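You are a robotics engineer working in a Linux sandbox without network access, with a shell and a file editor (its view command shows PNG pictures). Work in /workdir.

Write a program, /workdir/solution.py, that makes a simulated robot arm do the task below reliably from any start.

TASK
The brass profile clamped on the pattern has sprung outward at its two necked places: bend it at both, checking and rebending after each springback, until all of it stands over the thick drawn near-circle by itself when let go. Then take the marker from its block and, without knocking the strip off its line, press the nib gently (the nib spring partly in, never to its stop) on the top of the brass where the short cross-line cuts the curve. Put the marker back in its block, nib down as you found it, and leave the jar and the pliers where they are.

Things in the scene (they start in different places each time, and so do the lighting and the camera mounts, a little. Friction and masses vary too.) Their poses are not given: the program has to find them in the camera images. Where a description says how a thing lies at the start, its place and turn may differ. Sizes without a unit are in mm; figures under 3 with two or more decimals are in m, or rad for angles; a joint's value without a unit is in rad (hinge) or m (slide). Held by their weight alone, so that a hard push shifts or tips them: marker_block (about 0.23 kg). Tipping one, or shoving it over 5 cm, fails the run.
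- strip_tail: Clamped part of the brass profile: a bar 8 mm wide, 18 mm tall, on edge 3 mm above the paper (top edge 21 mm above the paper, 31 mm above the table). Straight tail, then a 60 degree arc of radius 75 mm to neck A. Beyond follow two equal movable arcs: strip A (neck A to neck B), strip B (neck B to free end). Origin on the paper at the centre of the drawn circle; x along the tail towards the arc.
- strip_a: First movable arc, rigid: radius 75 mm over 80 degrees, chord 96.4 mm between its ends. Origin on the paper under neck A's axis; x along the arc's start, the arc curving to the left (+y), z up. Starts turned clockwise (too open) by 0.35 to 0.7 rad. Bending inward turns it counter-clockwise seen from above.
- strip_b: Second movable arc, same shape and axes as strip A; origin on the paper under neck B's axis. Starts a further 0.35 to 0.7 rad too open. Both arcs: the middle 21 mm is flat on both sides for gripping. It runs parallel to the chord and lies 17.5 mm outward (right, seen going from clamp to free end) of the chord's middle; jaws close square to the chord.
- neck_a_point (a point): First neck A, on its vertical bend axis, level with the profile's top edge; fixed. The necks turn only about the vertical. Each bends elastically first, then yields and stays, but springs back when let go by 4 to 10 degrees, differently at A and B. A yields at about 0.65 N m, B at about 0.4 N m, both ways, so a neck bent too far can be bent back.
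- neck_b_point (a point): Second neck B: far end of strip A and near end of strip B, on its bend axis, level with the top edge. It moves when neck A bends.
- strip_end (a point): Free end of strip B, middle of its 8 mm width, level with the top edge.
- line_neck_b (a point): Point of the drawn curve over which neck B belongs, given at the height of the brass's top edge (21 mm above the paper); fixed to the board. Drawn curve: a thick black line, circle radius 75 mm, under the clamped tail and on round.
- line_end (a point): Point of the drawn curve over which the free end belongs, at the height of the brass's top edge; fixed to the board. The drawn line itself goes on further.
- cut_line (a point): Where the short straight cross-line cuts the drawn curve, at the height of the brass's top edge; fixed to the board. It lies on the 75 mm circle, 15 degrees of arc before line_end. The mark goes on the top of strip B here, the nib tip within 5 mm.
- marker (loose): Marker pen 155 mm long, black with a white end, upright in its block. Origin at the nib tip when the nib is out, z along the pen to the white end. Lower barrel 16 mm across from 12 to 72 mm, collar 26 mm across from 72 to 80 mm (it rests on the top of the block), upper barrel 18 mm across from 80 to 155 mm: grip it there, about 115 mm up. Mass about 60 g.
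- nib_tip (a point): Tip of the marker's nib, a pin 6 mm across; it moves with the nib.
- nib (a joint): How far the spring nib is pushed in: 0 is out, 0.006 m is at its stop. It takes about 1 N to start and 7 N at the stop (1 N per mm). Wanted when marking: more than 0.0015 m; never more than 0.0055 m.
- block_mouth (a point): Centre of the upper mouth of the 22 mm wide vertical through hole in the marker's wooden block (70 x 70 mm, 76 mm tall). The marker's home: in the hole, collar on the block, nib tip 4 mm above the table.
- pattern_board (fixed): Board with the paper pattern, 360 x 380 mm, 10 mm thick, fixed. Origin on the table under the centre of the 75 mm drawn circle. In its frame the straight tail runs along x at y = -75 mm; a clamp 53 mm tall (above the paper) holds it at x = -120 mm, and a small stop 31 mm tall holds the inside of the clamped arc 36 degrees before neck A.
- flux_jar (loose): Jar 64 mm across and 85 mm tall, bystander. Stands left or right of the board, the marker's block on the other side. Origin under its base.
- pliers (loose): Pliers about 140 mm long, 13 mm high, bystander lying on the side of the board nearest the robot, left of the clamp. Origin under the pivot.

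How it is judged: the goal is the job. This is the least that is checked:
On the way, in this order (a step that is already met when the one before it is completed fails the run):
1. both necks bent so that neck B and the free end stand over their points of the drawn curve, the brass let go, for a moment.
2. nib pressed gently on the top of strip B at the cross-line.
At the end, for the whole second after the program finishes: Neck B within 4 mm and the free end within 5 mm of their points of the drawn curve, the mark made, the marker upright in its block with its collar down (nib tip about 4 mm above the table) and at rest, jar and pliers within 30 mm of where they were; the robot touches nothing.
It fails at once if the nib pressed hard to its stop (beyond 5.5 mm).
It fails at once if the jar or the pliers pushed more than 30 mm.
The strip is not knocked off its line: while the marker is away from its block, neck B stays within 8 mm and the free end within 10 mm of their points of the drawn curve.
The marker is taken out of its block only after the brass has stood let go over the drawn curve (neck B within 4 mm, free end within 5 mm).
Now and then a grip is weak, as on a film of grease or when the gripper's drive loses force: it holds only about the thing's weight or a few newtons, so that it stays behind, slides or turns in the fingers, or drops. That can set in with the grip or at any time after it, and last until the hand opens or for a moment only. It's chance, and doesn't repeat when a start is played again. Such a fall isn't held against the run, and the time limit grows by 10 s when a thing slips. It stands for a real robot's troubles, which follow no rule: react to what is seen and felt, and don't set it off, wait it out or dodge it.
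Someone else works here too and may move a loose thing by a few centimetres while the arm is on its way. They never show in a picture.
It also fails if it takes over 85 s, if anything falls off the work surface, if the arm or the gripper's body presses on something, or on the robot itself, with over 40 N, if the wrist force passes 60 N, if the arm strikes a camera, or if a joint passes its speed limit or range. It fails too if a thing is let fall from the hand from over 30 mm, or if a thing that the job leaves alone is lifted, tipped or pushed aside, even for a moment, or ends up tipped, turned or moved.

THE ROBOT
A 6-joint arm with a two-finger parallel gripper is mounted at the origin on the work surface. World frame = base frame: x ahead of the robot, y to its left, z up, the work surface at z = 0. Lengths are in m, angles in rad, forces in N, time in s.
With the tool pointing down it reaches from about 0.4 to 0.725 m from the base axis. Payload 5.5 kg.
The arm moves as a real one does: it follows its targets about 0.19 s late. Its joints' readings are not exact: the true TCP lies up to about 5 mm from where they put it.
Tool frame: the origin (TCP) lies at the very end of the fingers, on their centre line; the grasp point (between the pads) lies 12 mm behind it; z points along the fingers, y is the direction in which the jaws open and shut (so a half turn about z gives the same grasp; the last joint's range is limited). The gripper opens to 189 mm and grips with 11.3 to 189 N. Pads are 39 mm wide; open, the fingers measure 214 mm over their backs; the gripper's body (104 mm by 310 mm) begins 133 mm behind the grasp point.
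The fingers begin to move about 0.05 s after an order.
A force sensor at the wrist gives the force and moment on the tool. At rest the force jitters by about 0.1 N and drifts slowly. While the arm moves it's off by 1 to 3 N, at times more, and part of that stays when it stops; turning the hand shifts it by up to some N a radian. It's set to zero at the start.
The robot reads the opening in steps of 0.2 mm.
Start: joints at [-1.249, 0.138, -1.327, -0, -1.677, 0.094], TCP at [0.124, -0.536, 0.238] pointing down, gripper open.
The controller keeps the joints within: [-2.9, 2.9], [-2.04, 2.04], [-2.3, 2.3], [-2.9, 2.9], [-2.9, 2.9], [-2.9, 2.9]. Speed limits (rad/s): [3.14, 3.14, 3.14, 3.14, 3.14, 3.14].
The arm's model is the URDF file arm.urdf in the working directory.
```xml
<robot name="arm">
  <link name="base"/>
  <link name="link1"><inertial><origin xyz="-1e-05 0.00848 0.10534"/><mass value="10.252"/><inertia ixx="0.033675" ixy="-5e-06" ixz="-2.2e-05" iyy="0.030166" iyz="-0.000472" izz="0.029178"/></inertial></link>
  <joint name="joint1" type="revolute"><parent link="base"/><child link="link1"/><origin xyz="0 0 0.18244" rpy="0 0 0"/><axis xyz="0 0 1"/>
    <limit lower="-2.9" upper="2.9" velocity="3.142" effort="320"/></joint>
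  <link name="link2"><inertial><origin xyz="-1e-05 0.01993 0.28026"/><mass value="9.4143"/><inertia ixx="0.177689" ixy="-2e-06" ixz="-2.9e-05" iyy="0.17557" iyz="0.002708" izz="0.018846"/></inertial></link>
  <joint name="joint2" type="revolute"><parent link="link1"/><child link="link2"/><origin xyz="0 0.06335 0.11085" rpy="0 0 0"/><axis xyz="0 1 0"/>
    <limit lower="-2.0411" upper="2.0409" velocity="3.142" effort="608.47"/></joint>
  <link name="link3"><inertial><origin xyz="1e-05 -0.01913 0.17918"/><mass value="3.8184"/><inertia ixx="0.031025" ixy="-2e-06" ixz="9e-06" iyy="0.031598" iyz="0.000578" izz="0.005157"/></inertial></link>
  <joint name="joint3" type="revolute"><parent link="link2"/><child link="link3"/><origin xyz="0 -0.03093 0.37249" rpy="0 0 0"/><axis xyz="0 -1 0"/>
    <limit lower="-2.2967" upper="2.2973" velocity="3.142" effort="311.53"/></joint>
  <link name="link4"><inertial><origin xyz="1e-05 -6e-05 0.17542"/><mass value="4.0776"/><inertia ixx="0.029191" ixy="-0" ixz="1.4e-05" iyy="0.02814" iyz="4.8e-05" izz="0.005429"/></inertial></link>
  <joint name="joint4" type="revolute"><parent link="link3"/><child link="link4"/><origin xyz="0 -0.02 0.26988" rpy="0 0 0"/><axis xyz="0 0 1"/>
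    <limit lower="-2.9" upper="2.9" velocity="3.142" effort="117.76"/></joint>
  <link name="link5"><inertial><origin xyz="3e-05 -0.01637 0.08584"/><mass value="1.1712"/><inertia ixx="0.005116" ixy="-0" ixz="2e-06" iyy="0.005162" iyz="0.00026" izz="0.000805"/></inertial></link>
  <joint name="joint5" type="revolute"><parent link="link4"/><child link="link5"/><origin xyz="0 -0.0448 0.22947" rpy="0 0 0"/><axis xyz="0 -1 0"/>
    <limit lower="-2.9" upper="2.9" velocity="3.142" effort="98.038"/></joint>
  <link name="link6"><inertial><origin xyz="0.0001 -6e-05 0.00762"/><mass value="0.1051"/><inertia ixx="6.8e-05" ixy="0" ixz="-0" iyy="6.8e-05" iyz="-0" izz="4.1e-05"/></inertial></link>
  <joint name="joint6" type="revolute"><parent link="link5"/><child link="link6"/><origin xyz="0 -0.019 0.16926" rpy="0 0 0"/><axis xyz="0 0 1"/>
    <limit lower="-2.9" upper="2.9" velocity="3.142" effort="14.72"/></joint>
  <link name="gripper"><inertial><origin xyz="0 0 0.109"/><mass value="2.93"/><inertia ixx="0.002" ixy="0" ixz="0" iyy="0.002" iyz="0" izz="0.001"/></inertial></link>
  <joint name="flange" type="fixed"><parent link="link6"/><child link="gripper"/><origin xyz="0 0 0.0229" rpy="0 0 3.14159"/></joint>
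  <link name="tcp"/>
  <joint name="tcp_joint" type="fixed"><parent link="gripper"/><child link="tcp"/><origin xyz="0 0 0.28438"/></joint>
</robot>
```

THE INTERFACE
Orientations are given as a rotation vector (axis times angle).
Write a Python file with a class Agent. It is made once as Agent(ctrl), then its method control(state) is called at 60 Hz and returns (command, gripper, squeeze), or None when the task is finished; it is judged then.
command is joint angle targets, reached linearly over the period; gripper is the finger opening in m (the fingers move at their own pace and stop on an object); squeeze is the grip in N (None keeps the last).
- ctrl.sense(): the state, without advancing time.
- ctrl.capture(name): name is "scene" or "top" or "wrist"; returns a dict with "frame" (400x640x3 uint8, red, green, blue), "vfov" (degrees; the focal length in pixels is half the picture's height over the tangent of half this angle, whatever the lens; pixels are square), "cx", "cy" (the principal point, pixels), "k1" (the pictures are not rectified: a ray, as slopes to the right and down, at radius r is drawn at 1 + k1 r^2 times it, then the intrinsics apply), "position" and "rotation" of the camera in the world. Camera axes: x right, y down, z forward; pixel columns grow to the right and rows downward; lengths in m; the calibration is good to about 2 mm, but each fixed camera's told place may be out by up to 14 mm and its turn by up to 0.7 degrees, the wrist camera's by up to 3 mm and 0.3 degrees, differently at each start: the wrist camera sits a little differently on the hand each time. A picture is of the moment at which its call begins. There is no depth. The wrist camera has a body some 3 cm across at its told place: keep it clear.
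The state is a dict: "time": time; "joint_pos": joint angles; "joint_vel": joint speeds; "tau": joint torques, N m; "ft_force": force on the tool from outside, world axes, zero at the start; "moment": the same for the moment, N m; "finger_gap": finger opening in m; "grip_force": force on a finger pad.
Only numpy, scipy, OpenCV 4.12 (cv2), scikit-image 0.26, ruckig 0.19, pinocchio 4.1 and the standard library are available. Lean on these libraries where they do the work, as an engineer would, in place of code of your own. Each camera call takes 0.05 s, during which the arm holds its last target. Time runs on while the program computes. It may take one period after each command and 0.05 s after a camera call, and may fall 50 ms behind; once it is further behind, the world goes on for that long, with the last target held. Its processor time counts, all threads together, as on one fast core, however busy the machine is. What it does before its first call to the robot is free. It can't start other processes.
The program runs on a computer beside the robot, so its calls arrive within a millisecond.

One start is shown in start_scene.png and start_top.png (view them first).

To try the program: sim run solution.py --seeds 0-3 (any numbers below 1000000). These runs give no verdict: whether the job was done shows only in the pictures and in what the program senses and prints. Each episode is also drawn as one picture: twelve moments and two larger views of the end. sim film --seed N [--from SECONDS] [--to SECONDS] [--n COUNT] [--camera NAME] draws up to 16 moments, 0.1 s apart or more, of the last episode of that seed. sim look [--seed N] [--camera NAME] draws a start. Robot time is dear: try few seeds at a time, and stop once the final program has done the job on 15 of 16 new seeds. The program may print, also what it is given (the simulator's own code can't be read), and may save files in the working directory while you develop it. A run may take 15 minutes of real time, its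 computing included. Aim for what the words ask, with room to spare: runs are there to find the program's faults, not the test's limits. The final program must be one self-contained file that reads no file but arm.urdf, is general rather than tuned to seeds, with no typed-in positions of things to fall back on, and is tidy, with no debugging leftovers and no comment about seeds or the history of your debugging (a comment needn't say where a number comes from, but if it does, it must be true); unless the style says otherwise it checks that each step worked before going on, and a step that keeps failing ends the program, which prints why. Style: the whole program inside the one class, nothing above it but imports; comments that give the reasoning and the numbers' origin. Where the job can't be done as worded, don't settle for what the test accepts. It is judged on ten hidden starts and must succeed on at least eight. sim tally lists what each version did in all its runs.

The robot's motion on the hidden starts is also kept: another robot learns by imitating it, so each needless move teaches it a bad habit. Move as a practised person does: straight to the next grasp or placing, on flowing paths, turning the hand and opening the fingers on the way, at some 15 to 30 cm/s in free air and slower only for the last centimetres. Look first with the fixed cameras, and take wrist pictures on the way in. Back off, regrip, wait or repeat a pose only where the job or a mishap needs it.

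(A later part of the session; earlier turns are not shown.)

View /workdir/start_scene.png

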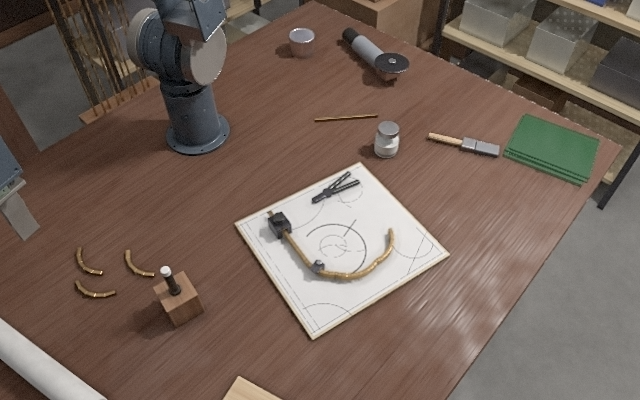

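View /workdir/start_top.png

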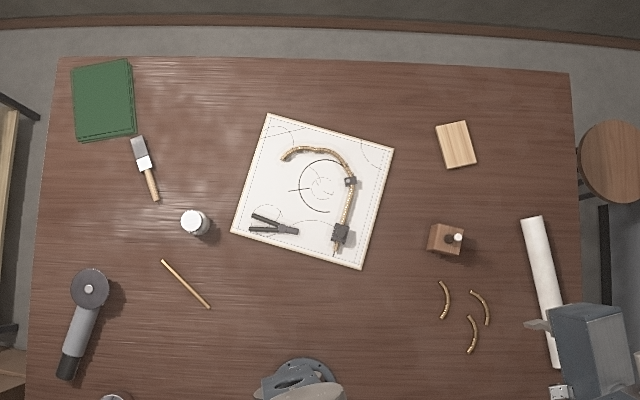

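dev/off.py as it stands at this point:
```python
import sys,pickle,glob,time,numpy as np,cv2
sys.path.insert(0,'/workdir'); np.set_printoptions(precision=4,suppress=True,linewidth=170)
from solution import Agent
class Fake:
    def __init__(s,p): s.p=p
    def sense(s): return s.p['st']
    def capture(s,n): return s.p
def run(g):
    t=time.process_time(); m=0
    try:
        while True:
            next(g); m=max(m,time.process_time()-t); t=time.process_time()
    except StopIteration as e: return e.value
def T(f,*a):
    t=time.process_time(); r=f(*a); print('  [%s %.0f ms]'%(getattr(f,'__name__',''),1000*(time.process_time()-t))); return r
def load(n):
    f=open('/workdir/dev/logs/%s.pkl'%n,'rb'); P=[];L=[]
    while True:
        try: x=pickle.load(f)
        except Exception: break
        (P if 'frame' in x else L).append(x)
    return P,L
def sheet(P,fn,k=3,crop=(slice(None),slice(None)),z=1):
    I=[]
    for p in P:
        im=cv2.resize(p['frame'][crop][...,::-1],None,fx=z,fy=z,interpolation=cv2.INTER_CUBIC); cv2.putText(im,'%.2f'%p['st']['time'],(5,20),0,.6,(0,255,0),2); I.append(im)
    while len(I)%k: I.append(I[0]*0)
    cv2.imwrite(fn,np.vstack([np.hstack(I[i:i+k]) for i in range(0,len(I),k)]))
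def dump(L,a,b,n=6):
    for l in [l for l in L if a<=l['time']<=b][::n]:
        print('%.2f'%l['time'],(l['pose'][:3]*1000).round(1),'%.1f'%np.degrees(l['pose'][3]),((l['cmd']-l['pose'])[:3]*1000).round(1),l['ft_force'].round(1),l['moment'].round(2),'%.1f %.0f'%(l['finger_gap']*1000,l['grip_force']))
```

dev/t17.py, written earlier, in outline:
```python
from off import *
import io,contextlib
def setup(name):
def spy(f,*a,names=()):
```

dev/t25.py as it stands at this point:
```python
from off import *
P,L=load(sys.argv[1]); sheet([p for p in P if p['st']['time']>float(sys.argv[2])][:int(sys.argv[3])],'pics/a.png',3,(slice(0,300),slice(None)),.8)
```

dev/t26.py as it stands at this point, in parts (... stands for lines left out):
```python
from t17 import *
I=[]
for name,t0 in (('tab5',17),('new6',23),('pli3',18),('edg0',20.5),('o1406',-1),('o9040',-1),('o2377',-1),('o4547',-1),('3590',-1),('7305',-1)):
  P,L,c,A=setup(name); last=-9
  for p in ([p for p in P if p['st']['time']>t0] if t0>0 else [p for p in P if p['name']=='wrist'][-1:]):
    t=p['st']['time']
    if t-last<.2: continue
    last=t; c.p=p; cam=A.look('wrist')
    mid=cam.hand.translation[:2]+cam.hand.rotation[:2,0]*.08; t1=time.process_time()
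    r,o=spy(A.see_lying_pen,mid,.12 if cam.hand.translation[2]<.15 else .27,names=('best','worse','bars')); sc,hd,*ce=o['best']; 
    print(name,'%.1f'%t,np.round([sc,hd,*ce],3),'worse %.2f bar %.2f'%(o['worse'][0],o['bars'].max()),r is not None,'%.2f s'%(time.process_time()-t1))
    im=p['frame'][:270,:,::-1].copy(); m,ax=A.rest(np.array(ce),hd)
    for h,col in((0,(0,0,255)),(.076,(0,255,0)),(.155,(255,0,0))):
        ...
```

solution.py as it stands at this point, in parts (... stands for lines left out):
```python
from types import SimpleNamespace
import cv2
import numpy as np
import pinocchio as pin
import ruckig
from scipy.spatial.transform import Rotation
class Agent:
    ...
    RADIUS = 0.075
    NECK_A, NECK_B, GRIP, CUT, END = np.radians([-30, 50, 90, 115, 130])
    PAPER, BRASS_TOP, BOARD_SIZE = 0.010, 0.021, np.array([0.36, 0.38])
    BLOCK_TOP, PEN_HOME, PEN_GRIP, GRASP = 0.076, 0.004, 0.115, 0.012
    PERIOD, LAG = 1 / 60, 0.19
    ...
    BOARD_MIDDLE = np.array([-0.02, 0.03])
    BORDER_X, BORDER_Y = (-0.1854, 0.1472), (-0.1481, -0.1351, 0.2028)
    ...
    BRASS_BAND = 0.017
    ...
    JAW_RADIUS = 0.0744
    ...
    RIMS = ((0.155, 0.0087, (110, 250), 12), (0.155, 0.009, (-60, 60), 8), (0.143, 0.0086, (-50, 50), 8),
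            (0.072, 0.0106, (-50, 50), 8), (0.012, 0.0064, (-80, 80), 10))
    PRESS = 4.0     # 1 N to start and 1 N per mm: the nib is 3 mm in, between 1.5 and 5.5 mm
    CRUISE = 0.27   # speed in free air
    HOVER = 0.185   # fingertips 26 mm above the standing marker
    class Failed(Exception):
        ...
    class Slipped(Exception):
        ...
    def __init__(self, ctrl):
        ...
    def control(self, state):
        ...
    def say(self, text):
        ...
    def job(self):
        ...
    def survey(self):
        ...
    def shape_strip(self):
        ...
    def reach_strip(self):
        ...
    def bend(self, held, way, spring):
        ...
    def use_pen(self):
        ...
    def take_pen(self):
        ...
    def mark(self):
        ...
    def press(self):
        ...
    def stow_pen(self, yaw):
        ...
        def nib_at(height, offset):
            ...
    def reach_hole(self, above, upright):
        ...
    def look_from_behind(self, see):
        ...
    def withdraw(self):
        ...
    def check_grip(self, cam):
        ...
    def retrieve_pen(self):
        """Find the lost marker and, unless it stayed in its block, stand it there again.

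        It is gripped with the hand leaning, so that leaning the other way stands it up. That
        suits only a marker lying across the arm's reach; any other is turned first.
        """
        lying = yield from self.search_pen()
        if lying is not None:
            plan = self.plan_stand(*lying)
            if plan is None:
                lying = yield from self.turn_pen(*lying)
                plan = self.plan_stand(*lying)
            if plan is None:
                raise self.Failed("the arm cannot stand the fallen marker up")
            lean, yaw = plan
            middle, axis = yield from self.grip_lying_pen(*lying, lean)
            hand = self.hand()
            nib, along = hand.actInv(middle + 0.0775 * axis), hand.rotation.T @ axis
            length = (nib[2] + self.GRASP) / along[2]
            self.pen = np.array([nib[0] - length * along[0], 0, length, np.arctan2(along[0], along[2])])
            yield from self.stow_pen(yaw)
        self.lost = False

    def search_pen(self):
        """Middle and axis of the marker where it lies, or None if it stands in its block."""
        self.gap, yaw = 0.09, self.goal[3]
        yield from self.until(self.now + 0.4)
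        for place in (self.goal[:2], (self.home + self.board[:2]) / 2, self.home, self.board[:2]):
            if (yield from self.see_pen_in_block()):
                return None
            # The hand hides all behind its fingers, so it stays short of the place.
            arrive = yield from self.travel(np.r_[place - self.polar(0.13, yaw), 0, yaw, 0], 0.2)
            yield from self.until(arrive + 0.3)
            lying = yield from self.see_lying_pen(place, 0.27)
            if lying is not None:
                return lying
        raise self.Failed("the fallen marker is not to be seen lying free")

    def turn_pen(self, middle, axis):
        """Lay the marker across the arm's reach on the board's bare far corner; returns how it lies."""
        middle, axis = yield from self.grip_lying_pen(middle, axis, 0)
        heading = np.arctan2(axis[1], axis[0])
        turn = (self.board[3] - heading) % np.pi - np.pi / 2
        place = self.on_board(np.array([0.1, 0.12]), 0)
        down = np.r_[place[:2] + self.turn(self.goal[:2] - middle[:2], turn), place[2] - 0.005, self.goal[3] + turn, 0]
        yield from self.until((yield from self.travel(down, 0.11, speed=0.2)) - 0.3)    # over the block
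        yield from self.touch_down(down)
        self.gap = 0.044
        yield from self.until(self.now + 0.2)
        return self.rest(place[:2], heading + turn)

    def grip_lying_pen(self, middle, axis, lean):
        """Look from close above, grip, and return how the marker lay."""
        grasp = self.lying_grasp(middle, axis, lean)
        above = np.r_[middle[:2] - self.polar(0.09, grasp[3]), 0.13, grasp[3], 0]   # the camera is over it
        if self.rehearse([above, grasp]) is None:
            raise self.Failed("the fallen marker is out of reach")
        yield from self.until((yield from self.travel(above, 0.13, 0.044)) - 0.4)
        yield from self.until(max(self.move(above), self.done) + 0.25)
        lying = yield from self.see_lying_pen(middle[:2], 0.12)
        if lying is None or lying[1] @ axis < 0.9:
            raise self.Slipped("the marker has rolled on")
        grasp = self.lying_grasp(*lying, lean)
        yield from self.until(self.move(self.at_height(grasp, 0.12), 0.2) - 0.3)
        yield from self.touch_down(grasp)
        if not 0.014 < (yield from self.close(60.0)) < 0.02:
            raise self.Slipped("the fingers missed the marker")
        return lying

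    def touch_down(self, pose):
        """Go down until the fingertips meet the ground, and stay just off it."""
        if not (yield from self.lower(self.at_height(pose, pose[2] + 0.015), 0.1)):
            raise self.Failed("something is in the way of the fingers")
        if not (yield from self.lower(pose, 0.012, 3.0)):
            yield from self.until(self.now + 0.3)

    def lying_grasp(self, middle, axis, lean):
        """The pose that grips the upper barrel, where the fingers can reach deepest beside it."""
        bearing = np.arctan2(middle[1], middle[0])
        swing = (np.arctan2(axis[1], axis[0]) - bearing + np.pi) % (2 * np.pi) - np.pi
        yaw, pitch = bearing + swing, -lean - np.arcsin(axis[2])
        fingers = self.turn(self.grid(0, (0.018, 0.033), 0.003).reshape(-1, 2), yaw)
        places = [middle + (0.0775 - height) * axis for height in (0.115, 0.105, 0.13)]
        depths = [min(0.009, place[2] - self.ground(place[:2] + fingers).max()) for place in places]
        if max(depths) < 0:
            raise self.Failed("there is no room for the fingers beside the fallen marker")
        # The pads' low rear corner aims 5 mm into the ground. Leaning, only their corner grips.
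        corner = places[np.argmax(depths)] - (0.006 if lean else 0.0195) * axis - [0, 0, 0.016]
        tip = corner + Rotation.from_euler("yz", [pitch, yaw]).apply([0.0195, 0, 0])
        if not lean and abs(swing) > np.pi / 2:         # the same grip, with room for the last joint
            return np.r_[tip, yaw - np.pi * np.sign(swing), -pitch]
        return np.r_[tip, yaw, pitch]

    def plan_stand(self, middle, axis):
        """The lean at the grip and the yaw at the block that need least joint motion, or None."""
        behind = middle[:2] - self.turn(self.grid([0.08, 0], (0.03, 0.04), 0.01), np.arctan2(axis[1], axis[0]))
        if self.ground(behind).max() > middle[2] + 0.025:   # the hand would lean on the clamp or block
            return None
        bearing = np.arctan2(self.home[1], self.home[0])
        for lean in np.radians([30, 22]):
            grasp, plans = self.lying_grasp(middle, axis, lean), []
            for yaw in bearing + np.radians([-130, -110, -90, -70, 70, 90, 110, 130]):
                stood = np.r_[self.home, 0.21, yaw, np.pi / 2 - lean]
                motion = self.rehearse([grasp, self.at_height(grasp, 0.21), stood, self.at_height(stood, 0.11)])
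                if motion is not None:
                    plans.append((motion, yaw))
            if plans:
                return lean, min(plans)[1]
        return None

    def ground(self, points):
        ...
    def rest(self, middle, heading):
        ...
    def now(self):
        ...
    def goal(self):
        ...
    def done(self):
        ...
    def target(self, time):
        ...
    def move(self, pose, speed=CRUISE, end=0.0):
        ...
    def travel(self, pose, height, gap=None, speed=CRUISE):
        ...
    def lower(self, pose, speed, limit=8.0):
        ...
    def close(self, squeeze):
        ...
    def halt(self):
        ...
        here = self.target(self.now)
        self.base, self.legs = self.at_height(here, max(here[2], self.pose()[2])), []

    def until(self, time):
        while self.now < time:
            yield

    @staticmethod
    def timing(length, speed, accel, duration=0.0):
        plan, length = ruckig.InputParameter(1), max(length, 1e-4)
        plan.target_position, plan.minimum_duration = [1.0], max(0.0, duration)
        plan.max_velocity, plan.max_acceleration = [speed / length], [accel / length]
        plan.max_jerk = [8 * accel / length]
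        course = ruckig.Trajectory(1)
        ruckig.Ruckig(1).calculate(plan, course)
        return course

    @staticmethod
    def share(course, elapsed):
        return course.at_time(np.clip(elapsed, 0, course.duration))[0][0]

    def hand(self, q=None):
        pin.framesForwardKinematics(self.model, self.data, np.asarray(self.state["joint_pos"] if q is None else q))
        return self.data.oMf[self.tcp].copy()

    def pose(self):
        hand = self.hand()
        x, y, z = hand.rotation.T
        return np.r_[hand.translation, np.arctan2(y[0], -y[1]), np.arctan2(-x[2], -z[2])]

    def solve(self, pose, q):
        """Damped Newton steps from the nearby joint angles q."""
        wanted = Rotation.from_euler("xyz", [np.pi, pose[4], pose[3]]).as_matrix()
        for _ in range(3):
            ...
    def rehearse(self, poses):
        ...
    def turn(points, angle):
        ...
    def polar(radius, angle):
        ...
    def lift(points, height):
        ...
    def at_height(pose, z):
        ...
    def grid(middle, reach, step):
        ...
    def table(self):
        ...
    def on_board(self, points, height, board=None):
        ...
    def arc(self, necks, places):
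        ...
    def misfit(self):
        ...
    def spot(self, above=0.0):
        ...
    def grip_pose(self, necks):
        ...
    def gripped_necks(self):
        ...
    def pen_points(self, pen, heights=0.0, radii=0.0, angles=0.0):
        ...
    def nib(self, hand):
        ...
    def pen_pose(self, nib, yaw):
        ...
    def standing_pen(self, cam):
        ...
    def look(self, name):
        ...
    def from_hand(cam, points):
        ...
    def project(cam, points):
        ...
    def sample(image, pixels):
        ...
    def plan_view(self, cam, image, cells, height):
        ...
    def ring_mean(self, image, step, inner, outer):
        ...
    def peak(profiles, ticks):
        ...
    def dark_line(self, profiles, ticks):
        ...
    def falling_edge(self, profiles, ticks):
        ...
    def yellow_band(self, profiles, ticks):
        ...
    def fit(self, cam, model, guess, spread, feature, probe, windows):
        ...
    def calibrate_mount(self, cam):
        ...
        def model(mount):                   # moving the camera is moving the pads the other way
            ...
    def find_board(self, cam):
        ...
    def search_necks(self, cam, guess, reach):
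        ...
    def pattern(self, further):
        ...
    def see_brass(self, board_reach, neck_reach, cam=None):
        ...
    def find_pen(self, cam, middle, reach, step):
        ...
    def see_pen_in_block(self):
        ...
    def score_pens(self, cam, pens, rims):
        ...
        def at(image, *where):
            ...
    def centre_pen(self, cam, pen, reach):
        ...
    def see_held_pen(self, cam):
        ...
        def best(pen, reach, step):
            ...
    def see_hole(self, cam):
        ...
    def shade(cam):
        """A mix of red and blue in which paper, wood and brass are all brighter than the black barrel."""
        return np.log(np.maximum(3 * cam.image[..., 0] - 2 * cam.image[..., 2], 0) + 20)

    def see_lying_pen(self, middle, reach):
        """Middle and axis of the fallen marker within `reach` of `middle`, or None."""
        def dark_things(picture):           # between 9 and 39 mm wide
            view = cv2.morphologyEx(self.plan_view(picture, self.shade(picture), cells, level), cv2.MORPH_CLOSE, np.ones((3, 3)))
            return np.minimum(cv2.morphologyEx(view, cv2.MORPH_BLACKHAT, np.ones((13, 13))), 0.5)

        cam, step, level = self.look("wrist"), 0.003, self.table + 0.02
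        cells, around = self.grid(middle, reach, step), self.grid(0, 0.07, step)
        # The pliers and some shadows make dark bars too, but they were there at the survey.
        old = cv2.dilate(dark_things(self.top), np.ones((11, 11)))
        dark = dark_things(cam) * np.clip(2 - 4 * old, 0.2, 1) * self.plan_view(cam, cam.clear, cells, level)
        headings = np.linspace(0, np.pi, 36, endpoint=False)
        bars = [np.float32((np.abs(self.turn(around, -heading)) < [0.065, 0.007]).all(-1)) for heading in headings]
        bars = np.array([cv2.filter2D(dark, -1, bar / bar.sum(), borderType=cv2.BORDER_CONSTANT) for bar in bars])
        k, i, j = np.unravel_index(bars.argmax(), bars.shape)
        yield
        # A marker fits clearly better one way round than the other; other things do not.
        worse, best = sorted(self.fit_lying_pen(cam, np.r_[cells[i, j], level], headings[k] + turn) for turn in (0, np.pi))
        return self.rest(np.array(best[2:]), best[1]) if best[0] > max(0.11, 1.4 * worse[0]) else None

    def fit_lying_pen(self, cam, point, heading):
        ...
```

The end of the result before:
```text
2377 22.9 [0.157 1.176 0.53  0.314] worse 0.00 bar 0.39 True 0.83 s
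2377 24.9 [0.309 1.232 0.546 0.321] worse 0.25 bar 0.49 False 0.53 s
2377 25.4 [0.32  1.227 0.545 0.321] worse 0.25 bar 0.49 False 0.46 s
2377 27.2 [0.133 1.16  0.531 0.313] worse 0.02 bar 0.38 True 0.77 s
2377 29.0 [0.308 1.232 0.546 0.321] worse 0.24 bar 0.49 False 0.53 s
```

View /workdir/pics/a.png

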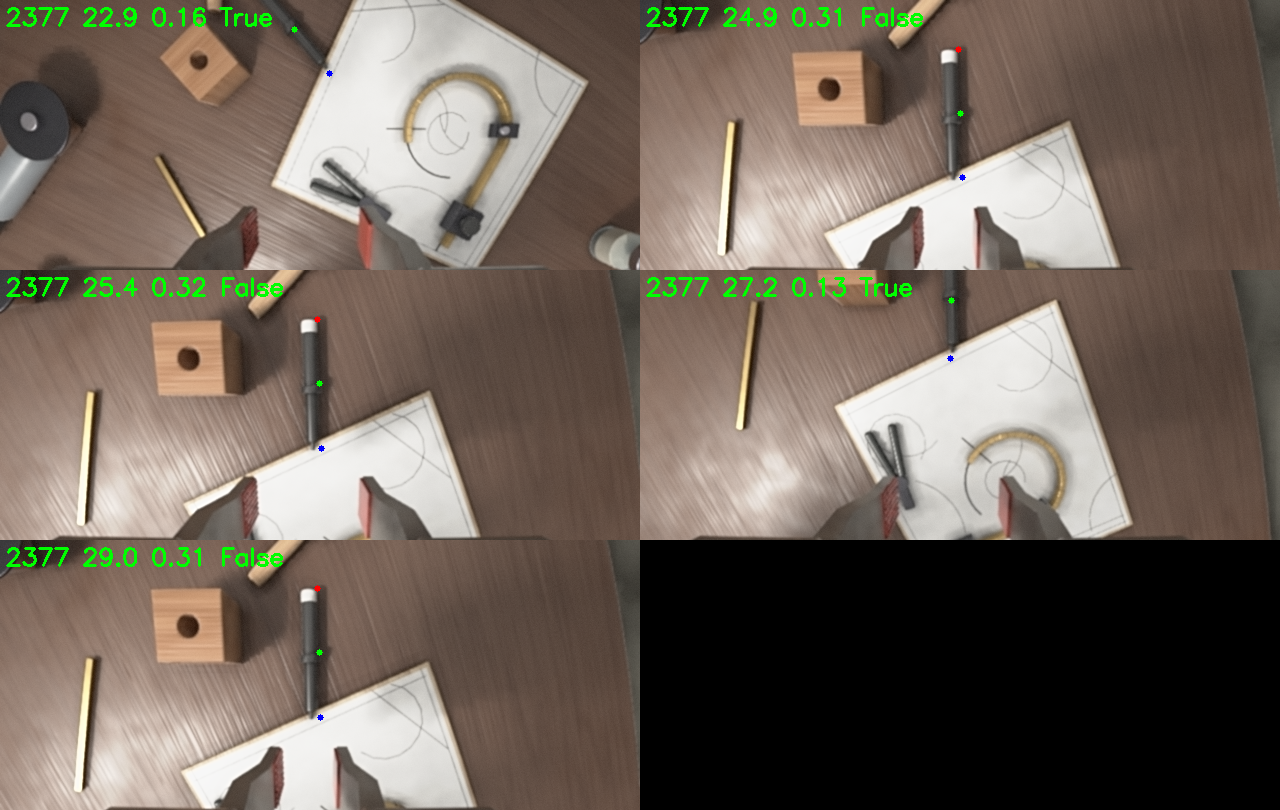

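```bash
cd /workdir && cp dev/logs/2377.pkl dev/logs/nib6.pkl && cat > dev/t29.py <<'E'
from off import *
I=[]
for n,t in (('nib6',24.9),('tab5',19.3),('tab5',25.3),('new6',23.6),('edg0',23.1),('o9040',25.5)):
    P,L=load(n); p=min([p for p in P if p['name']=='wrist'],key=lambda p:abs(p['st']['time']-t)); im=p['frame'][:270].astype(np.float32)
    R,G,B=im.transpose(2,0,1); f=np.maximum((R-B)/(R+B+20)/.14,(B-40)/110)
    a=np.log(np.maximum(3*R-2*B,0)+20)
    I.append(np.hstack([p['frame'][:270,:,::-1],np.repeat(np.uint8(np.clip(f*200,0,255))[...,None],3,2),np.repeat(np.uint8(np.clip((a-3.7)*130,0,255))[...,None],3,2)]))
cv2.imwrite('pics/a.png',np.vstack(I))
E
python dev/t29.py
```

View /workdir/pics/a.png

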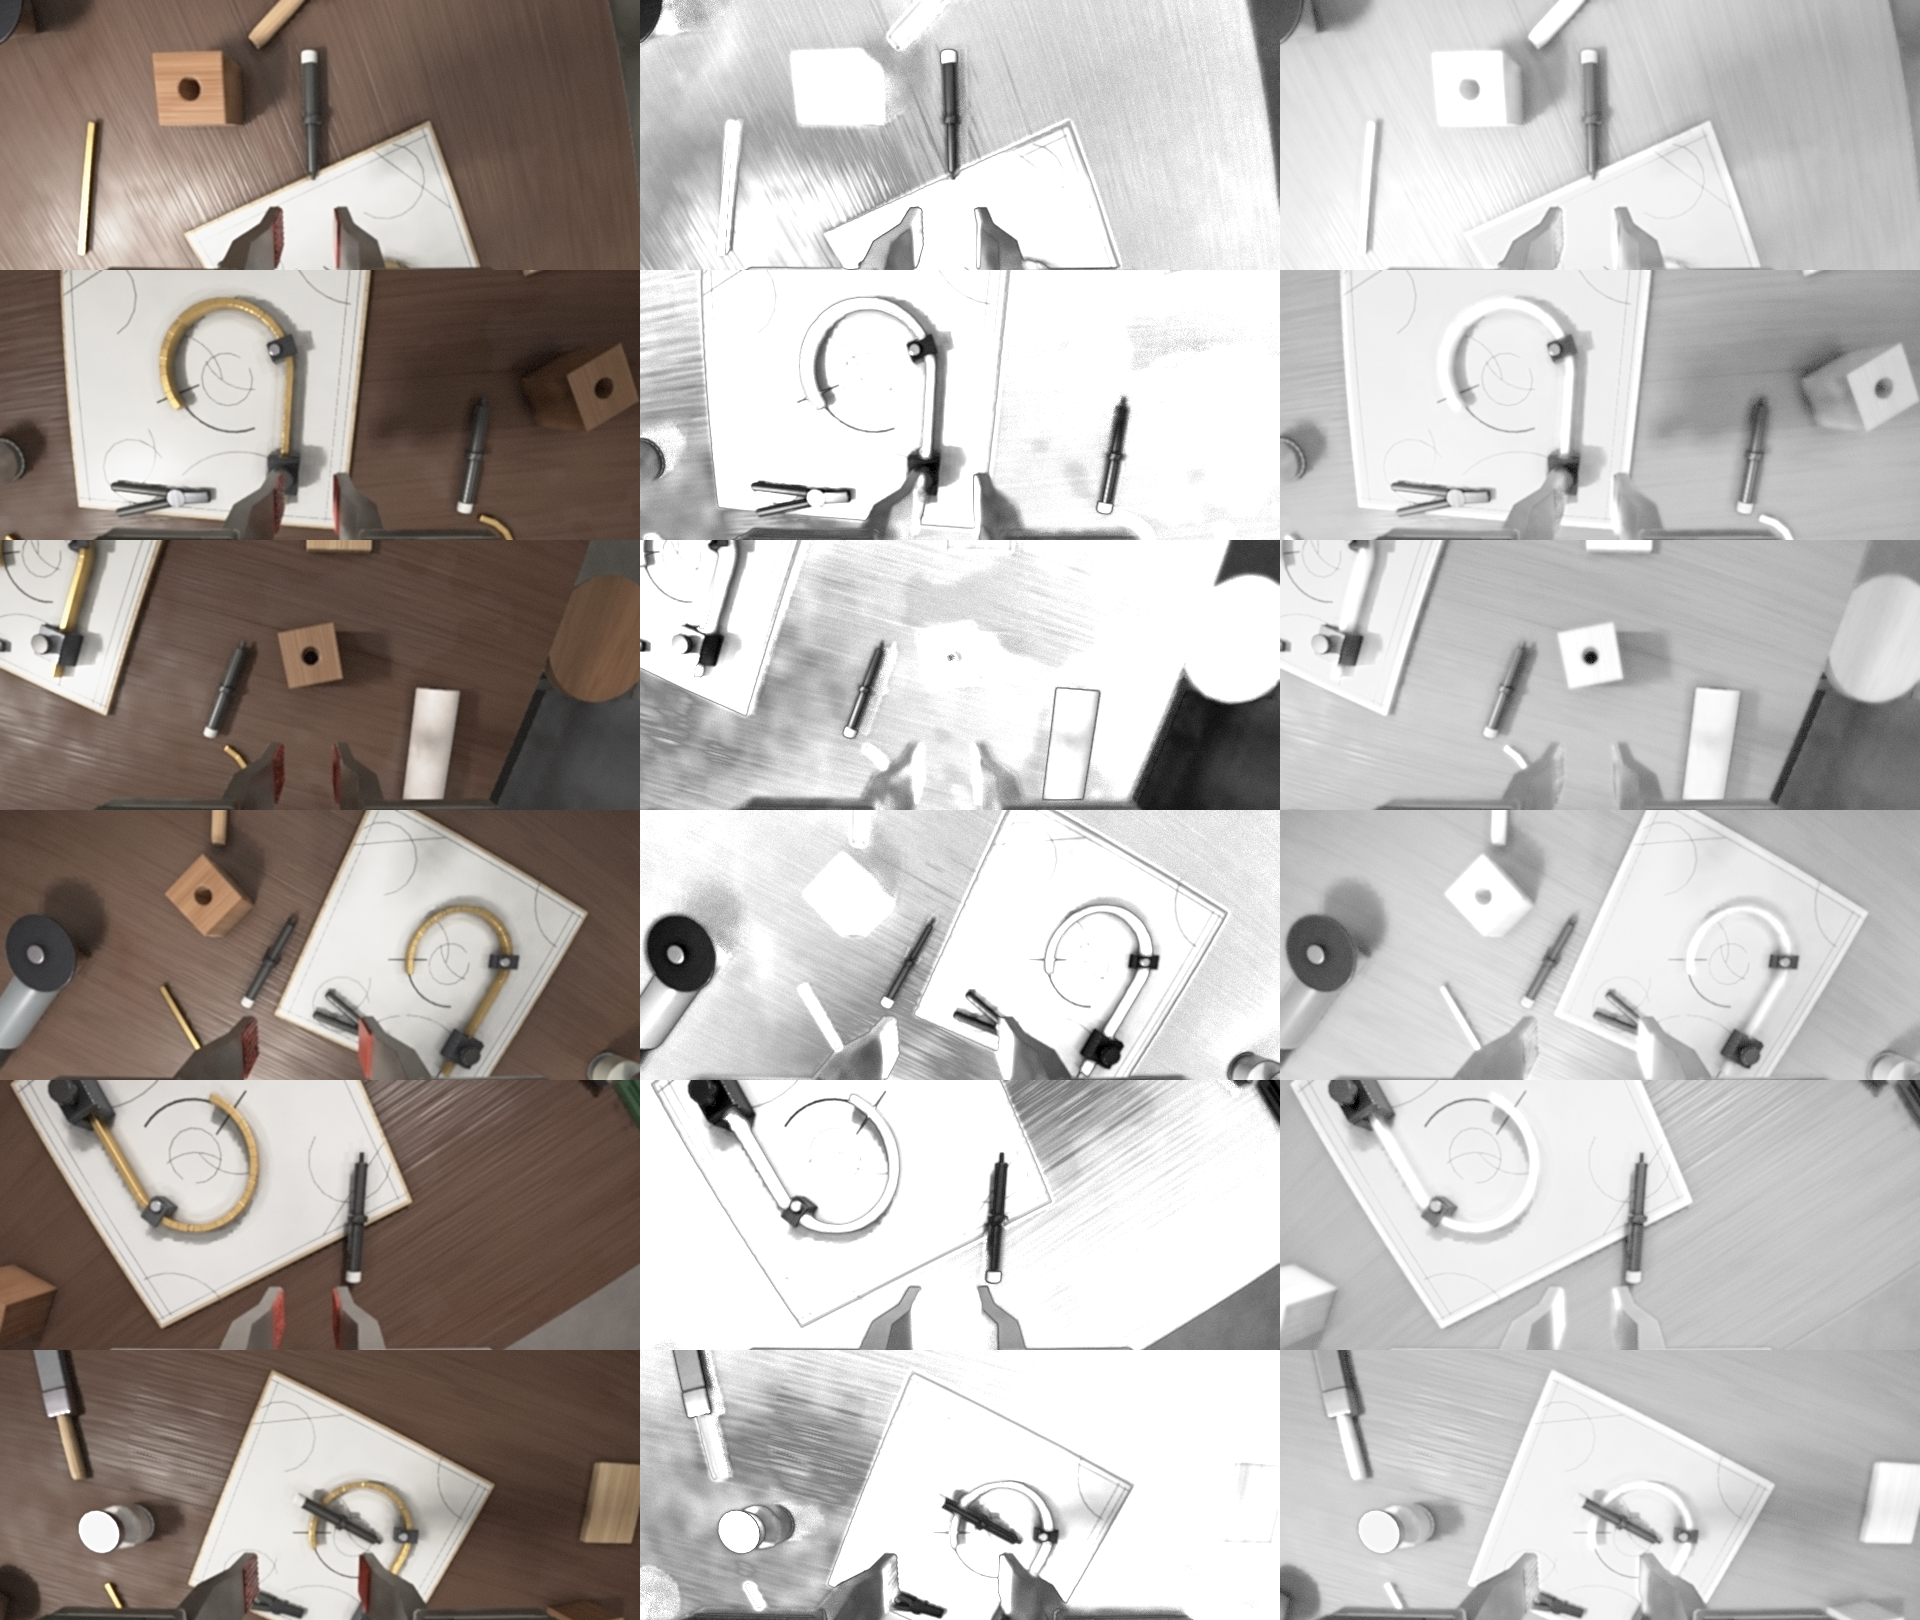

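```bash
cd /workdir && python - <<'E'
s=open('solution.py').read()
def rep(a,b):
    global s
    assert s.count(a)==1,(s.count(a),a); s=s.replace(a,b)
rep('''        """A mix of red and blue in which paper, wood and brass are all brighter than the black barrel."""
        return np.log(np.maximum(3 * cam.image[..., 0] - 2 * cam.image[..., 2], 0) + 20)
''','''        """Near 0 on the black barrel; 1 on wood and brass, by hue even in shadow, and on paper."""
        red, blue = cam.image[..., 0], cam.image[..., 2]
        return np.minimum((red - blue) / (red + blue + 20) / 0.15 + np.maximum(blue - 55, 0) / 90, 1)
''')
rep('''        lying = yield from self.search_pen()
        if lying is not None:
            plan = self.plan_stand(*lying)
            if plan is None:
                lying = yield from self.turn_pen(*lying)
                plan = self.plan_stand(*lying)
            if plan is None:
                raise self.Failed("the arm cannot stand the fallen marker up")
            lean, yaw = plan
            middle, axis = yield from self.grip_lying_pen(*lying, lean)
            hand = self.hand()
            nib, along = hand.actInv(middle + 0.0775 * axis), hand.rotation.T @ axis
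            length = (nib[2] + self.GRASP) / along[2]
            self.pen = np.array([nib[0] - length * along[0], 0, length, np.arctan2(along[0], along[2])])
            yield from self.stow_pen(yaw)
        self.lost = False
''','''        lying = yield from self.search_pen()
        if lying is None:
            self.lost = False
            return
        for _ in range(3):
            middle, axis = yield from self.look_over(*lying)
            plan = self.plan_stand(middle, axis)
            if plan is not None:
                break
            lying = yield from self.turn_pen(middle, axis)
        else:
            raise self.Failed("the arm cannot stand the fallen marker up")
        grasp, yaw = plan
        yield from self.grip_lying_pen(grasp)
        hand = self.hand()
        nib, along = hand.actInv(middle + 0.0775 * axis), hand.rotation.T @ axis
        length = (nib[2] + self.GRASP) / along[2]
        self.pen = np.array([nib[0] - length * along[0], 0, length, np.arctan2(along[0], along[2])])
        self.lost = False
        yield from self.stow_pen(yaw)
''')
rep('''    def turn_pen(self''','''    def look_over(self, middle, axis):
        """See the lying marker again, with the camera close above it and the jaws in line."""
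        yaw, _ = self.yaw_along(middle, axis)
        above = np.r_[middle[:2] - self.polar(0.09, yaw), 0.14, yaw, 0]
        if self.rehearse([above]) is None:
            raise self.Failed("the fallen marker is out of reach")
        yield from self.until((yield from self.travel(above, above[2], 0.044)) - 0.7)
        yield from self.until(max(self.move(above), self.done) + 0.25)
        lying = yield from self.see_lying_pen(middle[:2], 0.12)
        if lying is None:
            raise self.Slipped("the marker is no longer where it was seen")
        return lying

    def turn_pen(self''')
rep('''        middle, axis = yield from self.grip_lying_pen(middle, axis, 0)
''','''        yield from self.grip_lying_pen(self.lying_grasp(middle, axis, 0))
''')
i=s.index('    def grip_lying_pen('); j=s.index('    def touch_down(')
s=s[:i]+'''    def grip_lying_pen(self, grasp):
        if self.rehearse([grasp]) is None:
            raise self.Failed("the fallen marker is out of reach")
        yield from self.until(self.move(self.at_height(grasp, 0.11), 0.2) - 0.3)
        yield from self.touch_down(grasp)
        if not 0.014 < (yield from self.close(60.0)) < 0.02:
            raise self.Slipped("the fingers missed the marker")

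'''+s[j:]
rep('''    def lying_grasp(self, middle, axis, lean):
        """The pose that grips the upper barrel, where the fingers can reach deepest beside it."""
        bearing = np.arctan2(middle[1], middle[0])
        swing = (np.arctan2(axis[1], axis[0]) - bearing + np.pi) % (2 * np.pi) - np.pi
        yaw, pitch = bearing + swing, -lean - np.arcsin(axis[2])
''','''    @staticmethod
    def yaw_along(middle, axis):
        """A yaw in line with the marker that leaves the last joint room; +1 if towards the nib, else -1."""
        bearing = np.arctan2(middle[1], middle[0])
        swing = (np.arctan2(axis[1], axis[0]) - bearing + np.pi) % (2 * np.pi) - np.pi
        return (bearing + swing, 1) if abs(swing) < 2.5 else (bearing + swing - np.pi * np.sign(swing), -1)

    def lying_grasp(self, middle, axis, lean):
        """The pose that grips the upper barrel, where the fingers can reach deepest beside it."""
        yaw, way = self.yaw_along(middle, axis)
        pitch = -way * (lean + np.arcsin(axis[2]))
''')
rep('''        tip = corner + Rotation.from_euler("yz", [pitch, yaw]).apply([0.0195, 0, 0])
        if not lean and abs(swing) > np.pi / 2:         # the same grip, with room for the last joint
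            return np.r_[tip, yaw - np.pi * np.sign(swing), -pitch]
        return np.r_[tip, yaw, pitch]
''','''        return np.r_[corner + Rotation.from_euler("yz", [pitch, yaw]).apply([way * 0.0195, 0, 0]), yaw, pitch]
''')
rep('''        """The lean at the grip and the yaw at the block that need least joint motion, or None."""
''','''        """The leaning grasp, and the yaw at the block that needs least joint motion; or None."""
''')
rep('''        if self.ground(behind).max() > middle[2] + 0.025:   # the hand would lean on the clamp or block
            return None
''','''        # The hand must not lean on the clamp or the block, and needs its camera on the nib's side.
        if self.ground(behind).max() > middle[2] + 0.025 or self.yaw_along(middle, axis)[1] < 0:
            return None
''')
rep("return lean, min(plans)[1]","return grasp, min(plans)[1]")
rep('''np.r_[place - self.polar(0.13, yaw), 0, yaw, 0], 0.2)''','''np.r_[place - self.polar(0.1, yaw), 0, yaw, 0], 0.22)''')
open('solution.py','w').write(s)
s=open('dev/t26.py').read().replace("(('tab5',17),","(('nib6',22),('tab5',17),").replace("if t-last<.2:","if t-last<.2 or t>28 and name=='nib6':"); open('dev/t26.py','w').write(s)
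E
python dev/t26.py
```

View /workdir/pics/a.png

```text
nib6 22.9 [0.257 1.209 0.529 0.314] worse 0.00 bar 0.39 True 0.87 s
nib6 24.9 [0.35  4.371 0.533 0.322] worse 0.24 bar 0.41 True 0.52 s
nib6 25.4 [0.333 4.371 0.534 0.323] worse 0.22 bar 0.41 True 0.55 s
nib6 27.2 [0.213 1.214 0.529 0.313] worse 0.00 bar 0.35 True 0.81 s
tab5 17.1 [ 0.304  6.136  0.398 -0.318] worse 0.07 bar 0.35 True 0.80 s
tab5 19.3 [ 0.121  6.161  0.448 -0.09 ] worse 0.04 bar 0.11 True 0.47 s
tab5 21.7 [ 0.068  2.947  0.408 -0.32 ] worse 0.02 bar 0.36 False 0.96 s
tab5 23.4 [ 0.269  6.111  0.401 -0.318] worse 0.03 bar 0.22 True 0.92 s
tab5 25.3 [ 0.224  6.098  0.402 -0.317] worse 0.09 bar 0.42 True 0.84 s
tab5 28.1 [0.019 1.78  0.254 0.106] worse 0.00 bar 0.09 False 0.84 s
new6 23.6 [0.41  6.228 0.383 0.289] worse 0.08 bar 0.42 True 0.88 s
new6 26.0 [ 0.054  4.53   0.55  -0.062] worse 0.03 bar 0.10 False 0.52 s
new6 28.4 [ 0.392 -0.07   0.383  0.289] worse 0.07 bar 0.37 True 0.80 s
new6 30.3 [0.322 6.233 0.384 0.289] worse 0.08 bar 0.37 True 0.82 s
new6 32.7 [0.244 4.83  0.354 0.127] worse 0.19 bar 0.38 False 0.51 s
new6 35.4 [0.29  4.506 0.371 0.125] worse 0.19 bar 0.49 True 0.82 s
pli3 18.6 [0.107 1.391 0.357 0.161] worse 0.03 bar 0.23 False 0.74 s
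pli3 19.9 [0.147 4.48  0.348 0.118] worse 0.11 bar 0.25 False 0.86 s
pli3 21.6 [0.447 1.344 0.348 0.111] worse 0.16 bar 0.28 True 0.52 s
pli3 24.2 [0.239 4.501 0.349 0.115] worse 0.15 bar 0.27 True 0.80 s
pli3 26.9 [0.396 1.341 0.347 0.109] worse 0.16 bar 0.27 True 0.51 s
pli3 29.8 [0.408 1.321 0.347 0.115] worse 0.18 bar 0.28 True 0.80 s
pli3 31.5 [0.426 1.342 0.348 0.111] worse 0.15 bar 0.28 True 0.48 s
edg0 20.5 [0.43  2.531 0.624 0.096] worse 0.21 bar 0.49 True 0.83 s
edg0 23.1 [0.548 2.528 0.662 0.139] worse 0.25 bar 0.49 True 0.48 s
o1406 20.5 [ 0.307  4.72   0.489 -0.027] worse 0.17 bar 0.45 True 0.82 s
o9040 25.5 [0.397 4.478 0.546 0.014] worse 0.25 bar 0.47 True 0.81 s
o2377 22.8 [0.273 5.174 0.448 0.179] worse 0.10 bar 0.44 True 0.79 s
o4547 23.3 [0.427 1.648 0.426 0.175] worse 0.09 bar 0.49 True 0.94 s
3590 31.8 [0.032 0.374 0.661 0.467] worse 0.01 bar 0.11 False 0.79 s
7305 27.0 [ 0.014  1.578  0.488 -0.581] worse 0.00 bar 0.06 False 0.84 s
```

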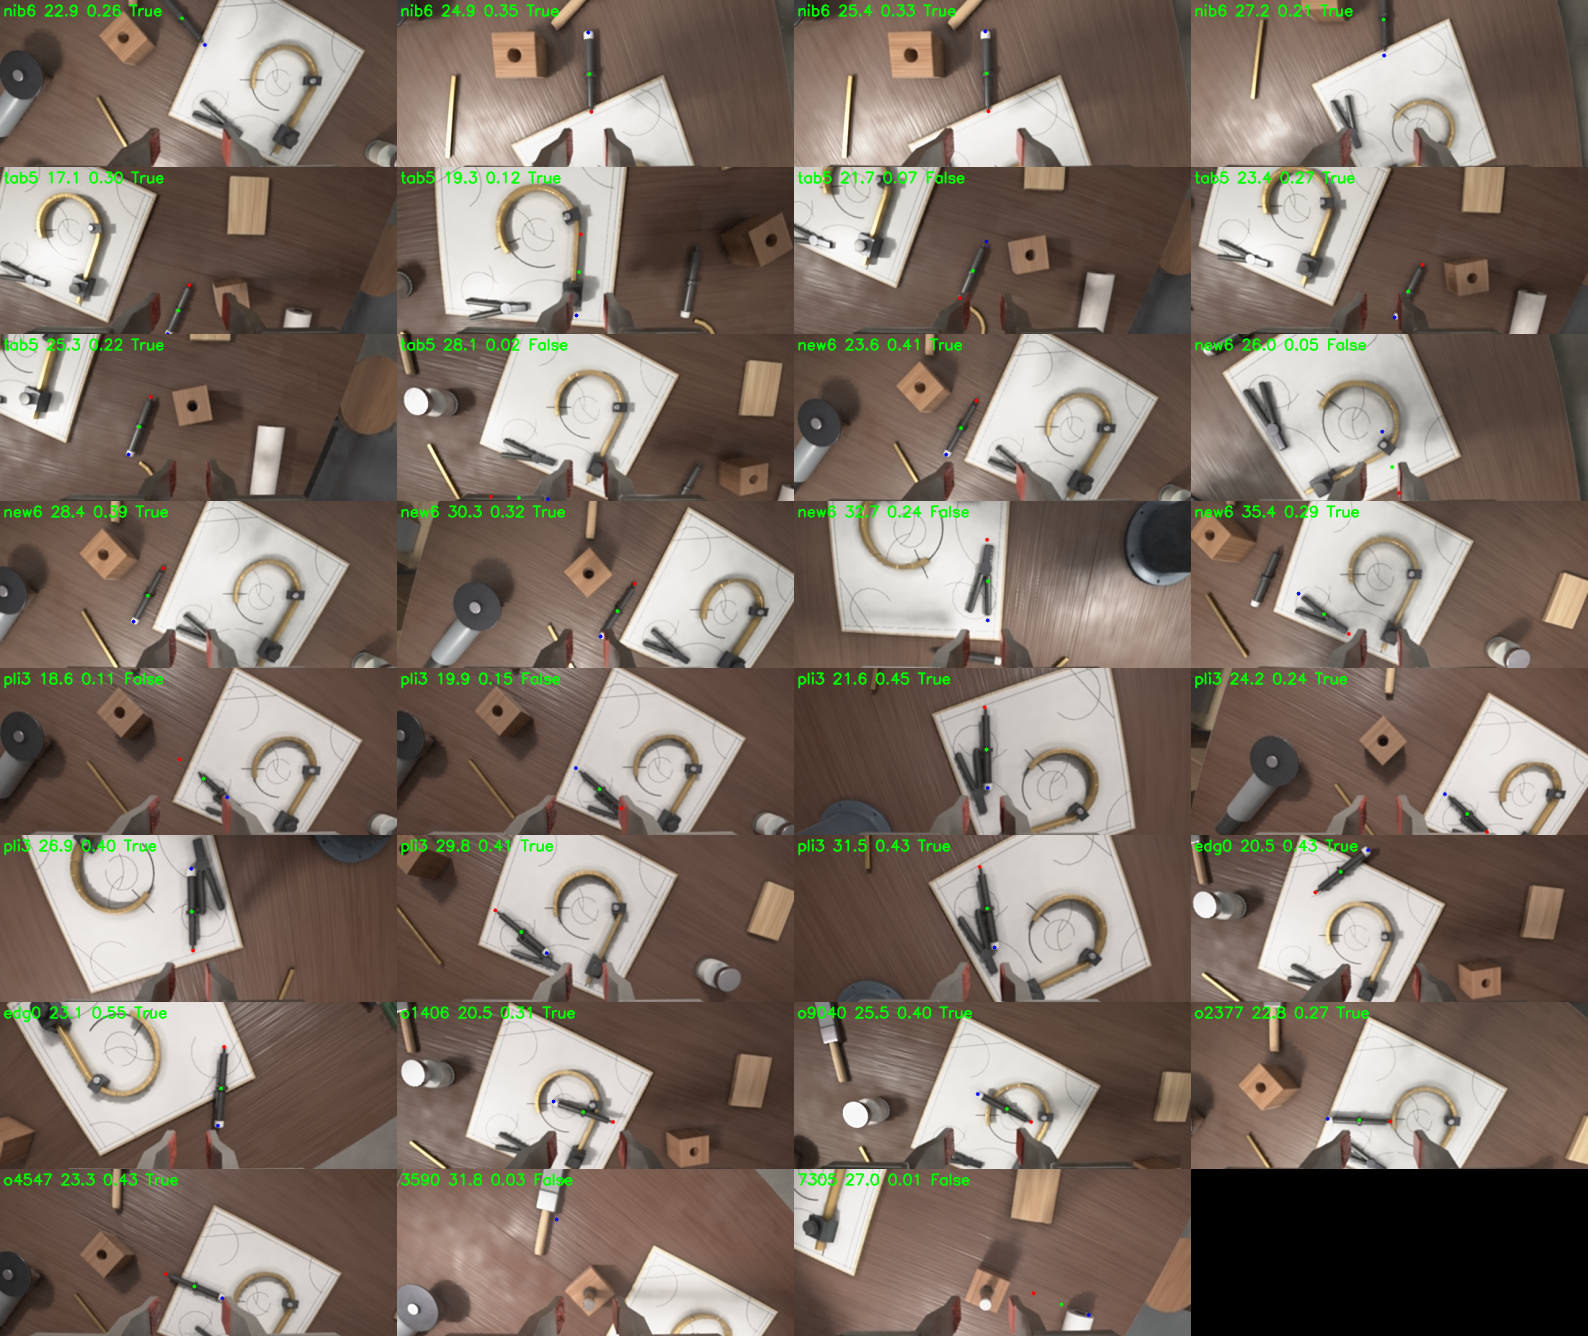

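```bash
cd /workdir && cat > dev/t30.py <<'E'
from t17 import *
import os
I=[]
for n in ('2377','9040','1406','4547','0201','3590','7305','8410','5645','0758','2424','3100'):
    P,L,c,A=setup(n); cells=A.grid(A.on_board(np.array([-.1,.05]),0)[:2],.13,.003)
    v=A.plan_view(A.top,A.shade(A.top),cells,.02); d=np.minimum(cv2.morphologyEx(v,cv2.MORPH_BLACKHAT,np.ones((13,13))),.5); v=cv2.morphologyEx(v,cv2.MORPH_CLOSE,np.ones((3,3))); d2=np.minimum(cv2.morphologyEx(v,cv2.MORPH_BLACKHAT,np.ones((13,13))),.5)
    im=A.plan_view(A.top,A.top.image,cells,.02)[...,::-1]
    I.append(np.hstack([im]+[np.repeat((x*500)[...,None],3,2) for x in (d,d2)]))
cv2.imwrite('pics/a.png',cv2.resize(np.uint8(np.clip(np.vstack([np.hstack(I[i:i+3]) for i in range(0,12,3)]),0,255)),None,fx=2,fy=2))
E
python dev/t30.py
```

View /workdir/pics/a.png

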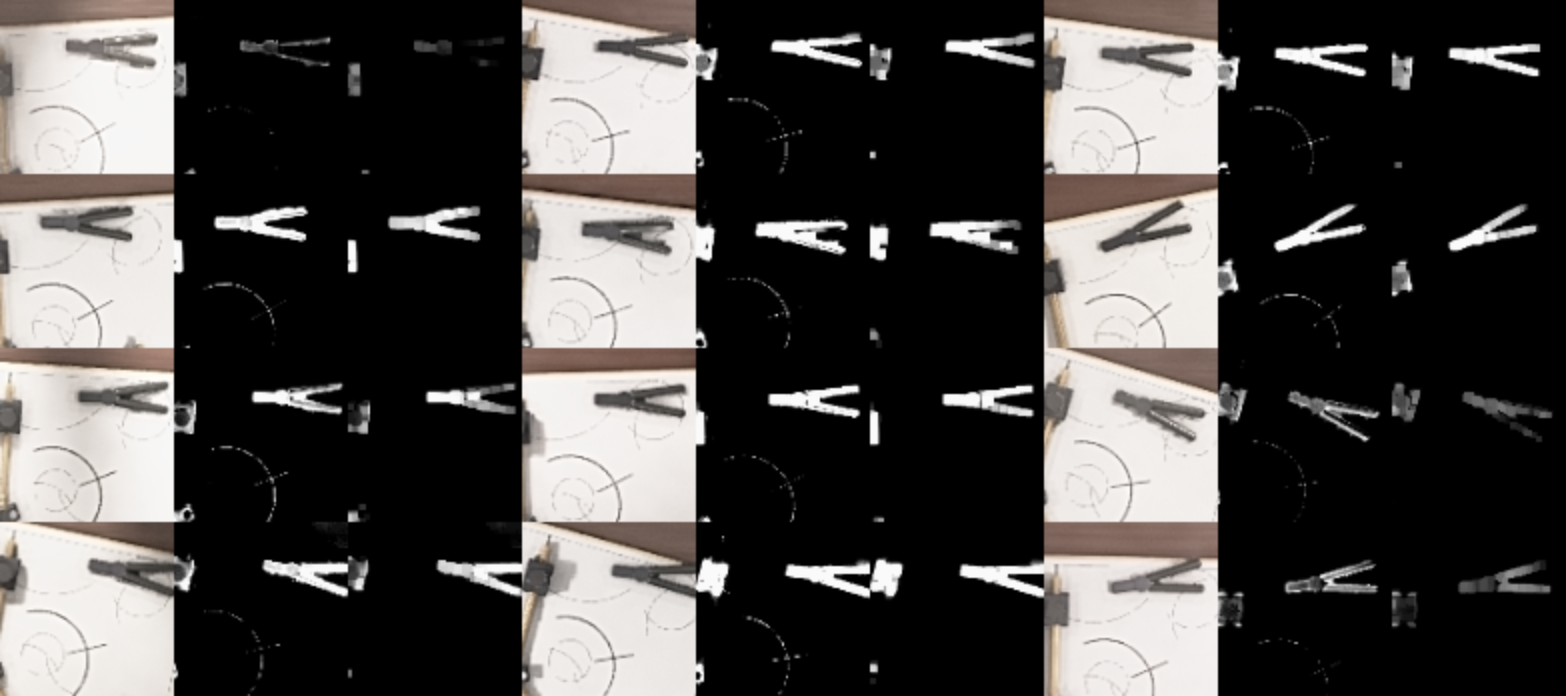

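```bash
cd /workdir && python - <<'E'
s=open('solution.py').read()
def rep(a,b):
    global s
    assert s.count(a)==1,(s.count(a),a); s=s.replace(a,b)
rep('''        def dark_things(picture):           # between 9 and 39 mm wide
            view = cv2.morphologyEx(self.plan_view(picture, self.shade(picture), cells, level), cv2.MORPH_CLOSE, np.ones((3, 3)))
''','''        def dark_things(camera, image):     # between 9 and 39 mm wide
            view = cv2.morphologyEx(self.plan_view(camera, image, cells, level), cv2.MORPH_CLOSE, np.ones((3, 3)))
''')
rep('''        # The pliers and some shadows make dark bars too, but they were there at the survey.
        old = cv2.dilate(dark_things(self.top), np.ones((11, 11)))
        dark = dark_things(cam) * np.clip(2 - 4 * old, 0.2, 1) * self.plan_view(cam, cam.clear, cells, level)
''','''        # The pliers make a dark bar too, but they were there at the survey, to within 15 mm.
        old = cv2.dilate(dark_things(self.top, np.log(self.top.image[..., 2] + 60)), np.ones((11, 11)))
        dark = dark_things(cam, self.shade(cam)) * (old < 0.3) * self.plan_view(cam, cam.clear, cells, level)
''')
rep('''        # A marker fits clearly better one way round than the other; other things do not.
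        worse, best = sorted(self.fit_lying_pen(cam, np.r_[cells[i, j], level], headings[k] + turn) for turn in (0, np.pi))
        return self.rest(np.array(best[2:]), best[1]) if best[0] > max(0.11, 1.4 * worse[0]) else None
''','''        # In trials a marker in full view scored over 0.2, and fitted clearly better one way round.
        worse, best = sorted(self.fit_lying_pen(cam, np.r_[cells[i, j], level], headings[k] + turn) for turn in (0, np.pi))
        return self.rest(np.array(best[2:]), best[1]) if best[0] > max(0.15, 1.2 * worse[0]) else None
''')
open('solution.py','w').write(s)
E
python dev/t26.py
```

```text
nib6 22.9 [0.257 1.209 0.529 0.314] worse 0.00 bar 0.39 True 0.94 s
nib6 24.9 [0.35  4.371 0.533 0.322] worse 0.24 bar 0.41 True 0.55 s
nib6 25.4 [0.333 4.371 0.534 0.323] worse 0.22 bar 0.41 True 0.51 s
nib6 27.2 [0.213 1.214 0.529 0.313] worse 0.00 bar 0.35 True 0.89 s
tab5 17.1 [ 0.304  6.136  0.398 -0.318] worse 0.07 bar 0.35 True 0.79 s
tab5 19.3 [ 0.013  3.341  0.398 -0.097] worse 0.00 bar 0.00 False 0.48 s
tab5 21.7 [ 0.068  2.947  0.408 -0.32 ] worse 0.02 bar 0.36 False 0.83 s
tab5 23.4 [ 0.269  6.111  0.401 -0.318] worse 0.03 bar 0.22 True 0.85 s
tab5 25.3 [ 0.224  6.098  0.402 -0.317] worse 0.09 bar 0.42 True 0.78 s
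tab5 28.1 [0.019 1.78  0.254 0.106] worse 0.00 bar 0.09 False 0.78 s
new6 23.6 [0.41  6.228 0.383 0.289] worse 0.08 bar 0.42 True 0.78 s
new6 26.0 [0.023 3.466 0.494 0.089] worse 0.01 bar 0.03 False 0.48 s
new6 28.4 [ 0.392 -0.07   0.383  0.289] worse 0.07 bar 0.37 True 0.84 s
new6 30.3 [0.322 6.233 0.384 0.289] worse 0.08 bar 0.37 True 0.78 s
new6 32.7 [0.007 3.139 0.262 0.001] worse 0.00 bar 0.02 False 0.47 s
new6 35.4 [ 0.369 -0.088  0.381  0.291] worse 0.08 bar 0.39 True 0.81 s
pli3 18.6 [0.107 1.391 0.357 0.161] worse 0.03 bar 0.20 False 0.80 s
pli3 19.9 [0.036 4.553 0.356 0.155] worse 0.03 bar 0.19 False 0.82 s
pli3 21.6 [0.448 1.344 0.348 0.111] worse 0.16 bar 0.20 True 0.52 s
pli3 24.2 [0.238 4.5   0.349 0.115] worse 0.18 bar 0.20 True 0.84 s
pli3 26.9 [0.132 4.503 0.35  0.121] worse 0.03 bar 0.19 False 0.49 s
pli3 29.8 [0.15  4.528 0.351 0.124] worse 0.05 bar 0.21 True 0.79 s
pli3 31.5 [0.427 1.344 0.348 0.111] worse 0.15 bar 0.20 True 0.48 s
edg0 20.5 [0.431 2.528 0.624 0.096] worse 0.21 bar 0.22 True 0.83 s
edg0 23.1 [0.548 2.528 0.662 0.139] worse 0.25 bar 0.46 True 0.44 s
o1406 20.5 [0.211 4.718 0.49  0.017] worse 0.09 bar 0.30 True 0.80 s
o9040 25.5 [0.397 4.478 0.546 0.014] worse 0.25 bar 0.47 True 0.87 s
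o2377 22.8 [0.273 5.174 0.448 0.179] worse 0.10 bar 0.44 True 0.93 s
o4547 23.3 [0.427 1.648 0.426 0.175] worse 0.09 bar 0.49 True 0.90 s
3590 31.8 [0.002 0.022 0.785 0.255] worse 0.00 bar 0.00 False 0.78 s
7305 27.0 [ 0.014  1.578  0.488 -0.581] worse 0.00 bar 0.06 False 0.80 s
```

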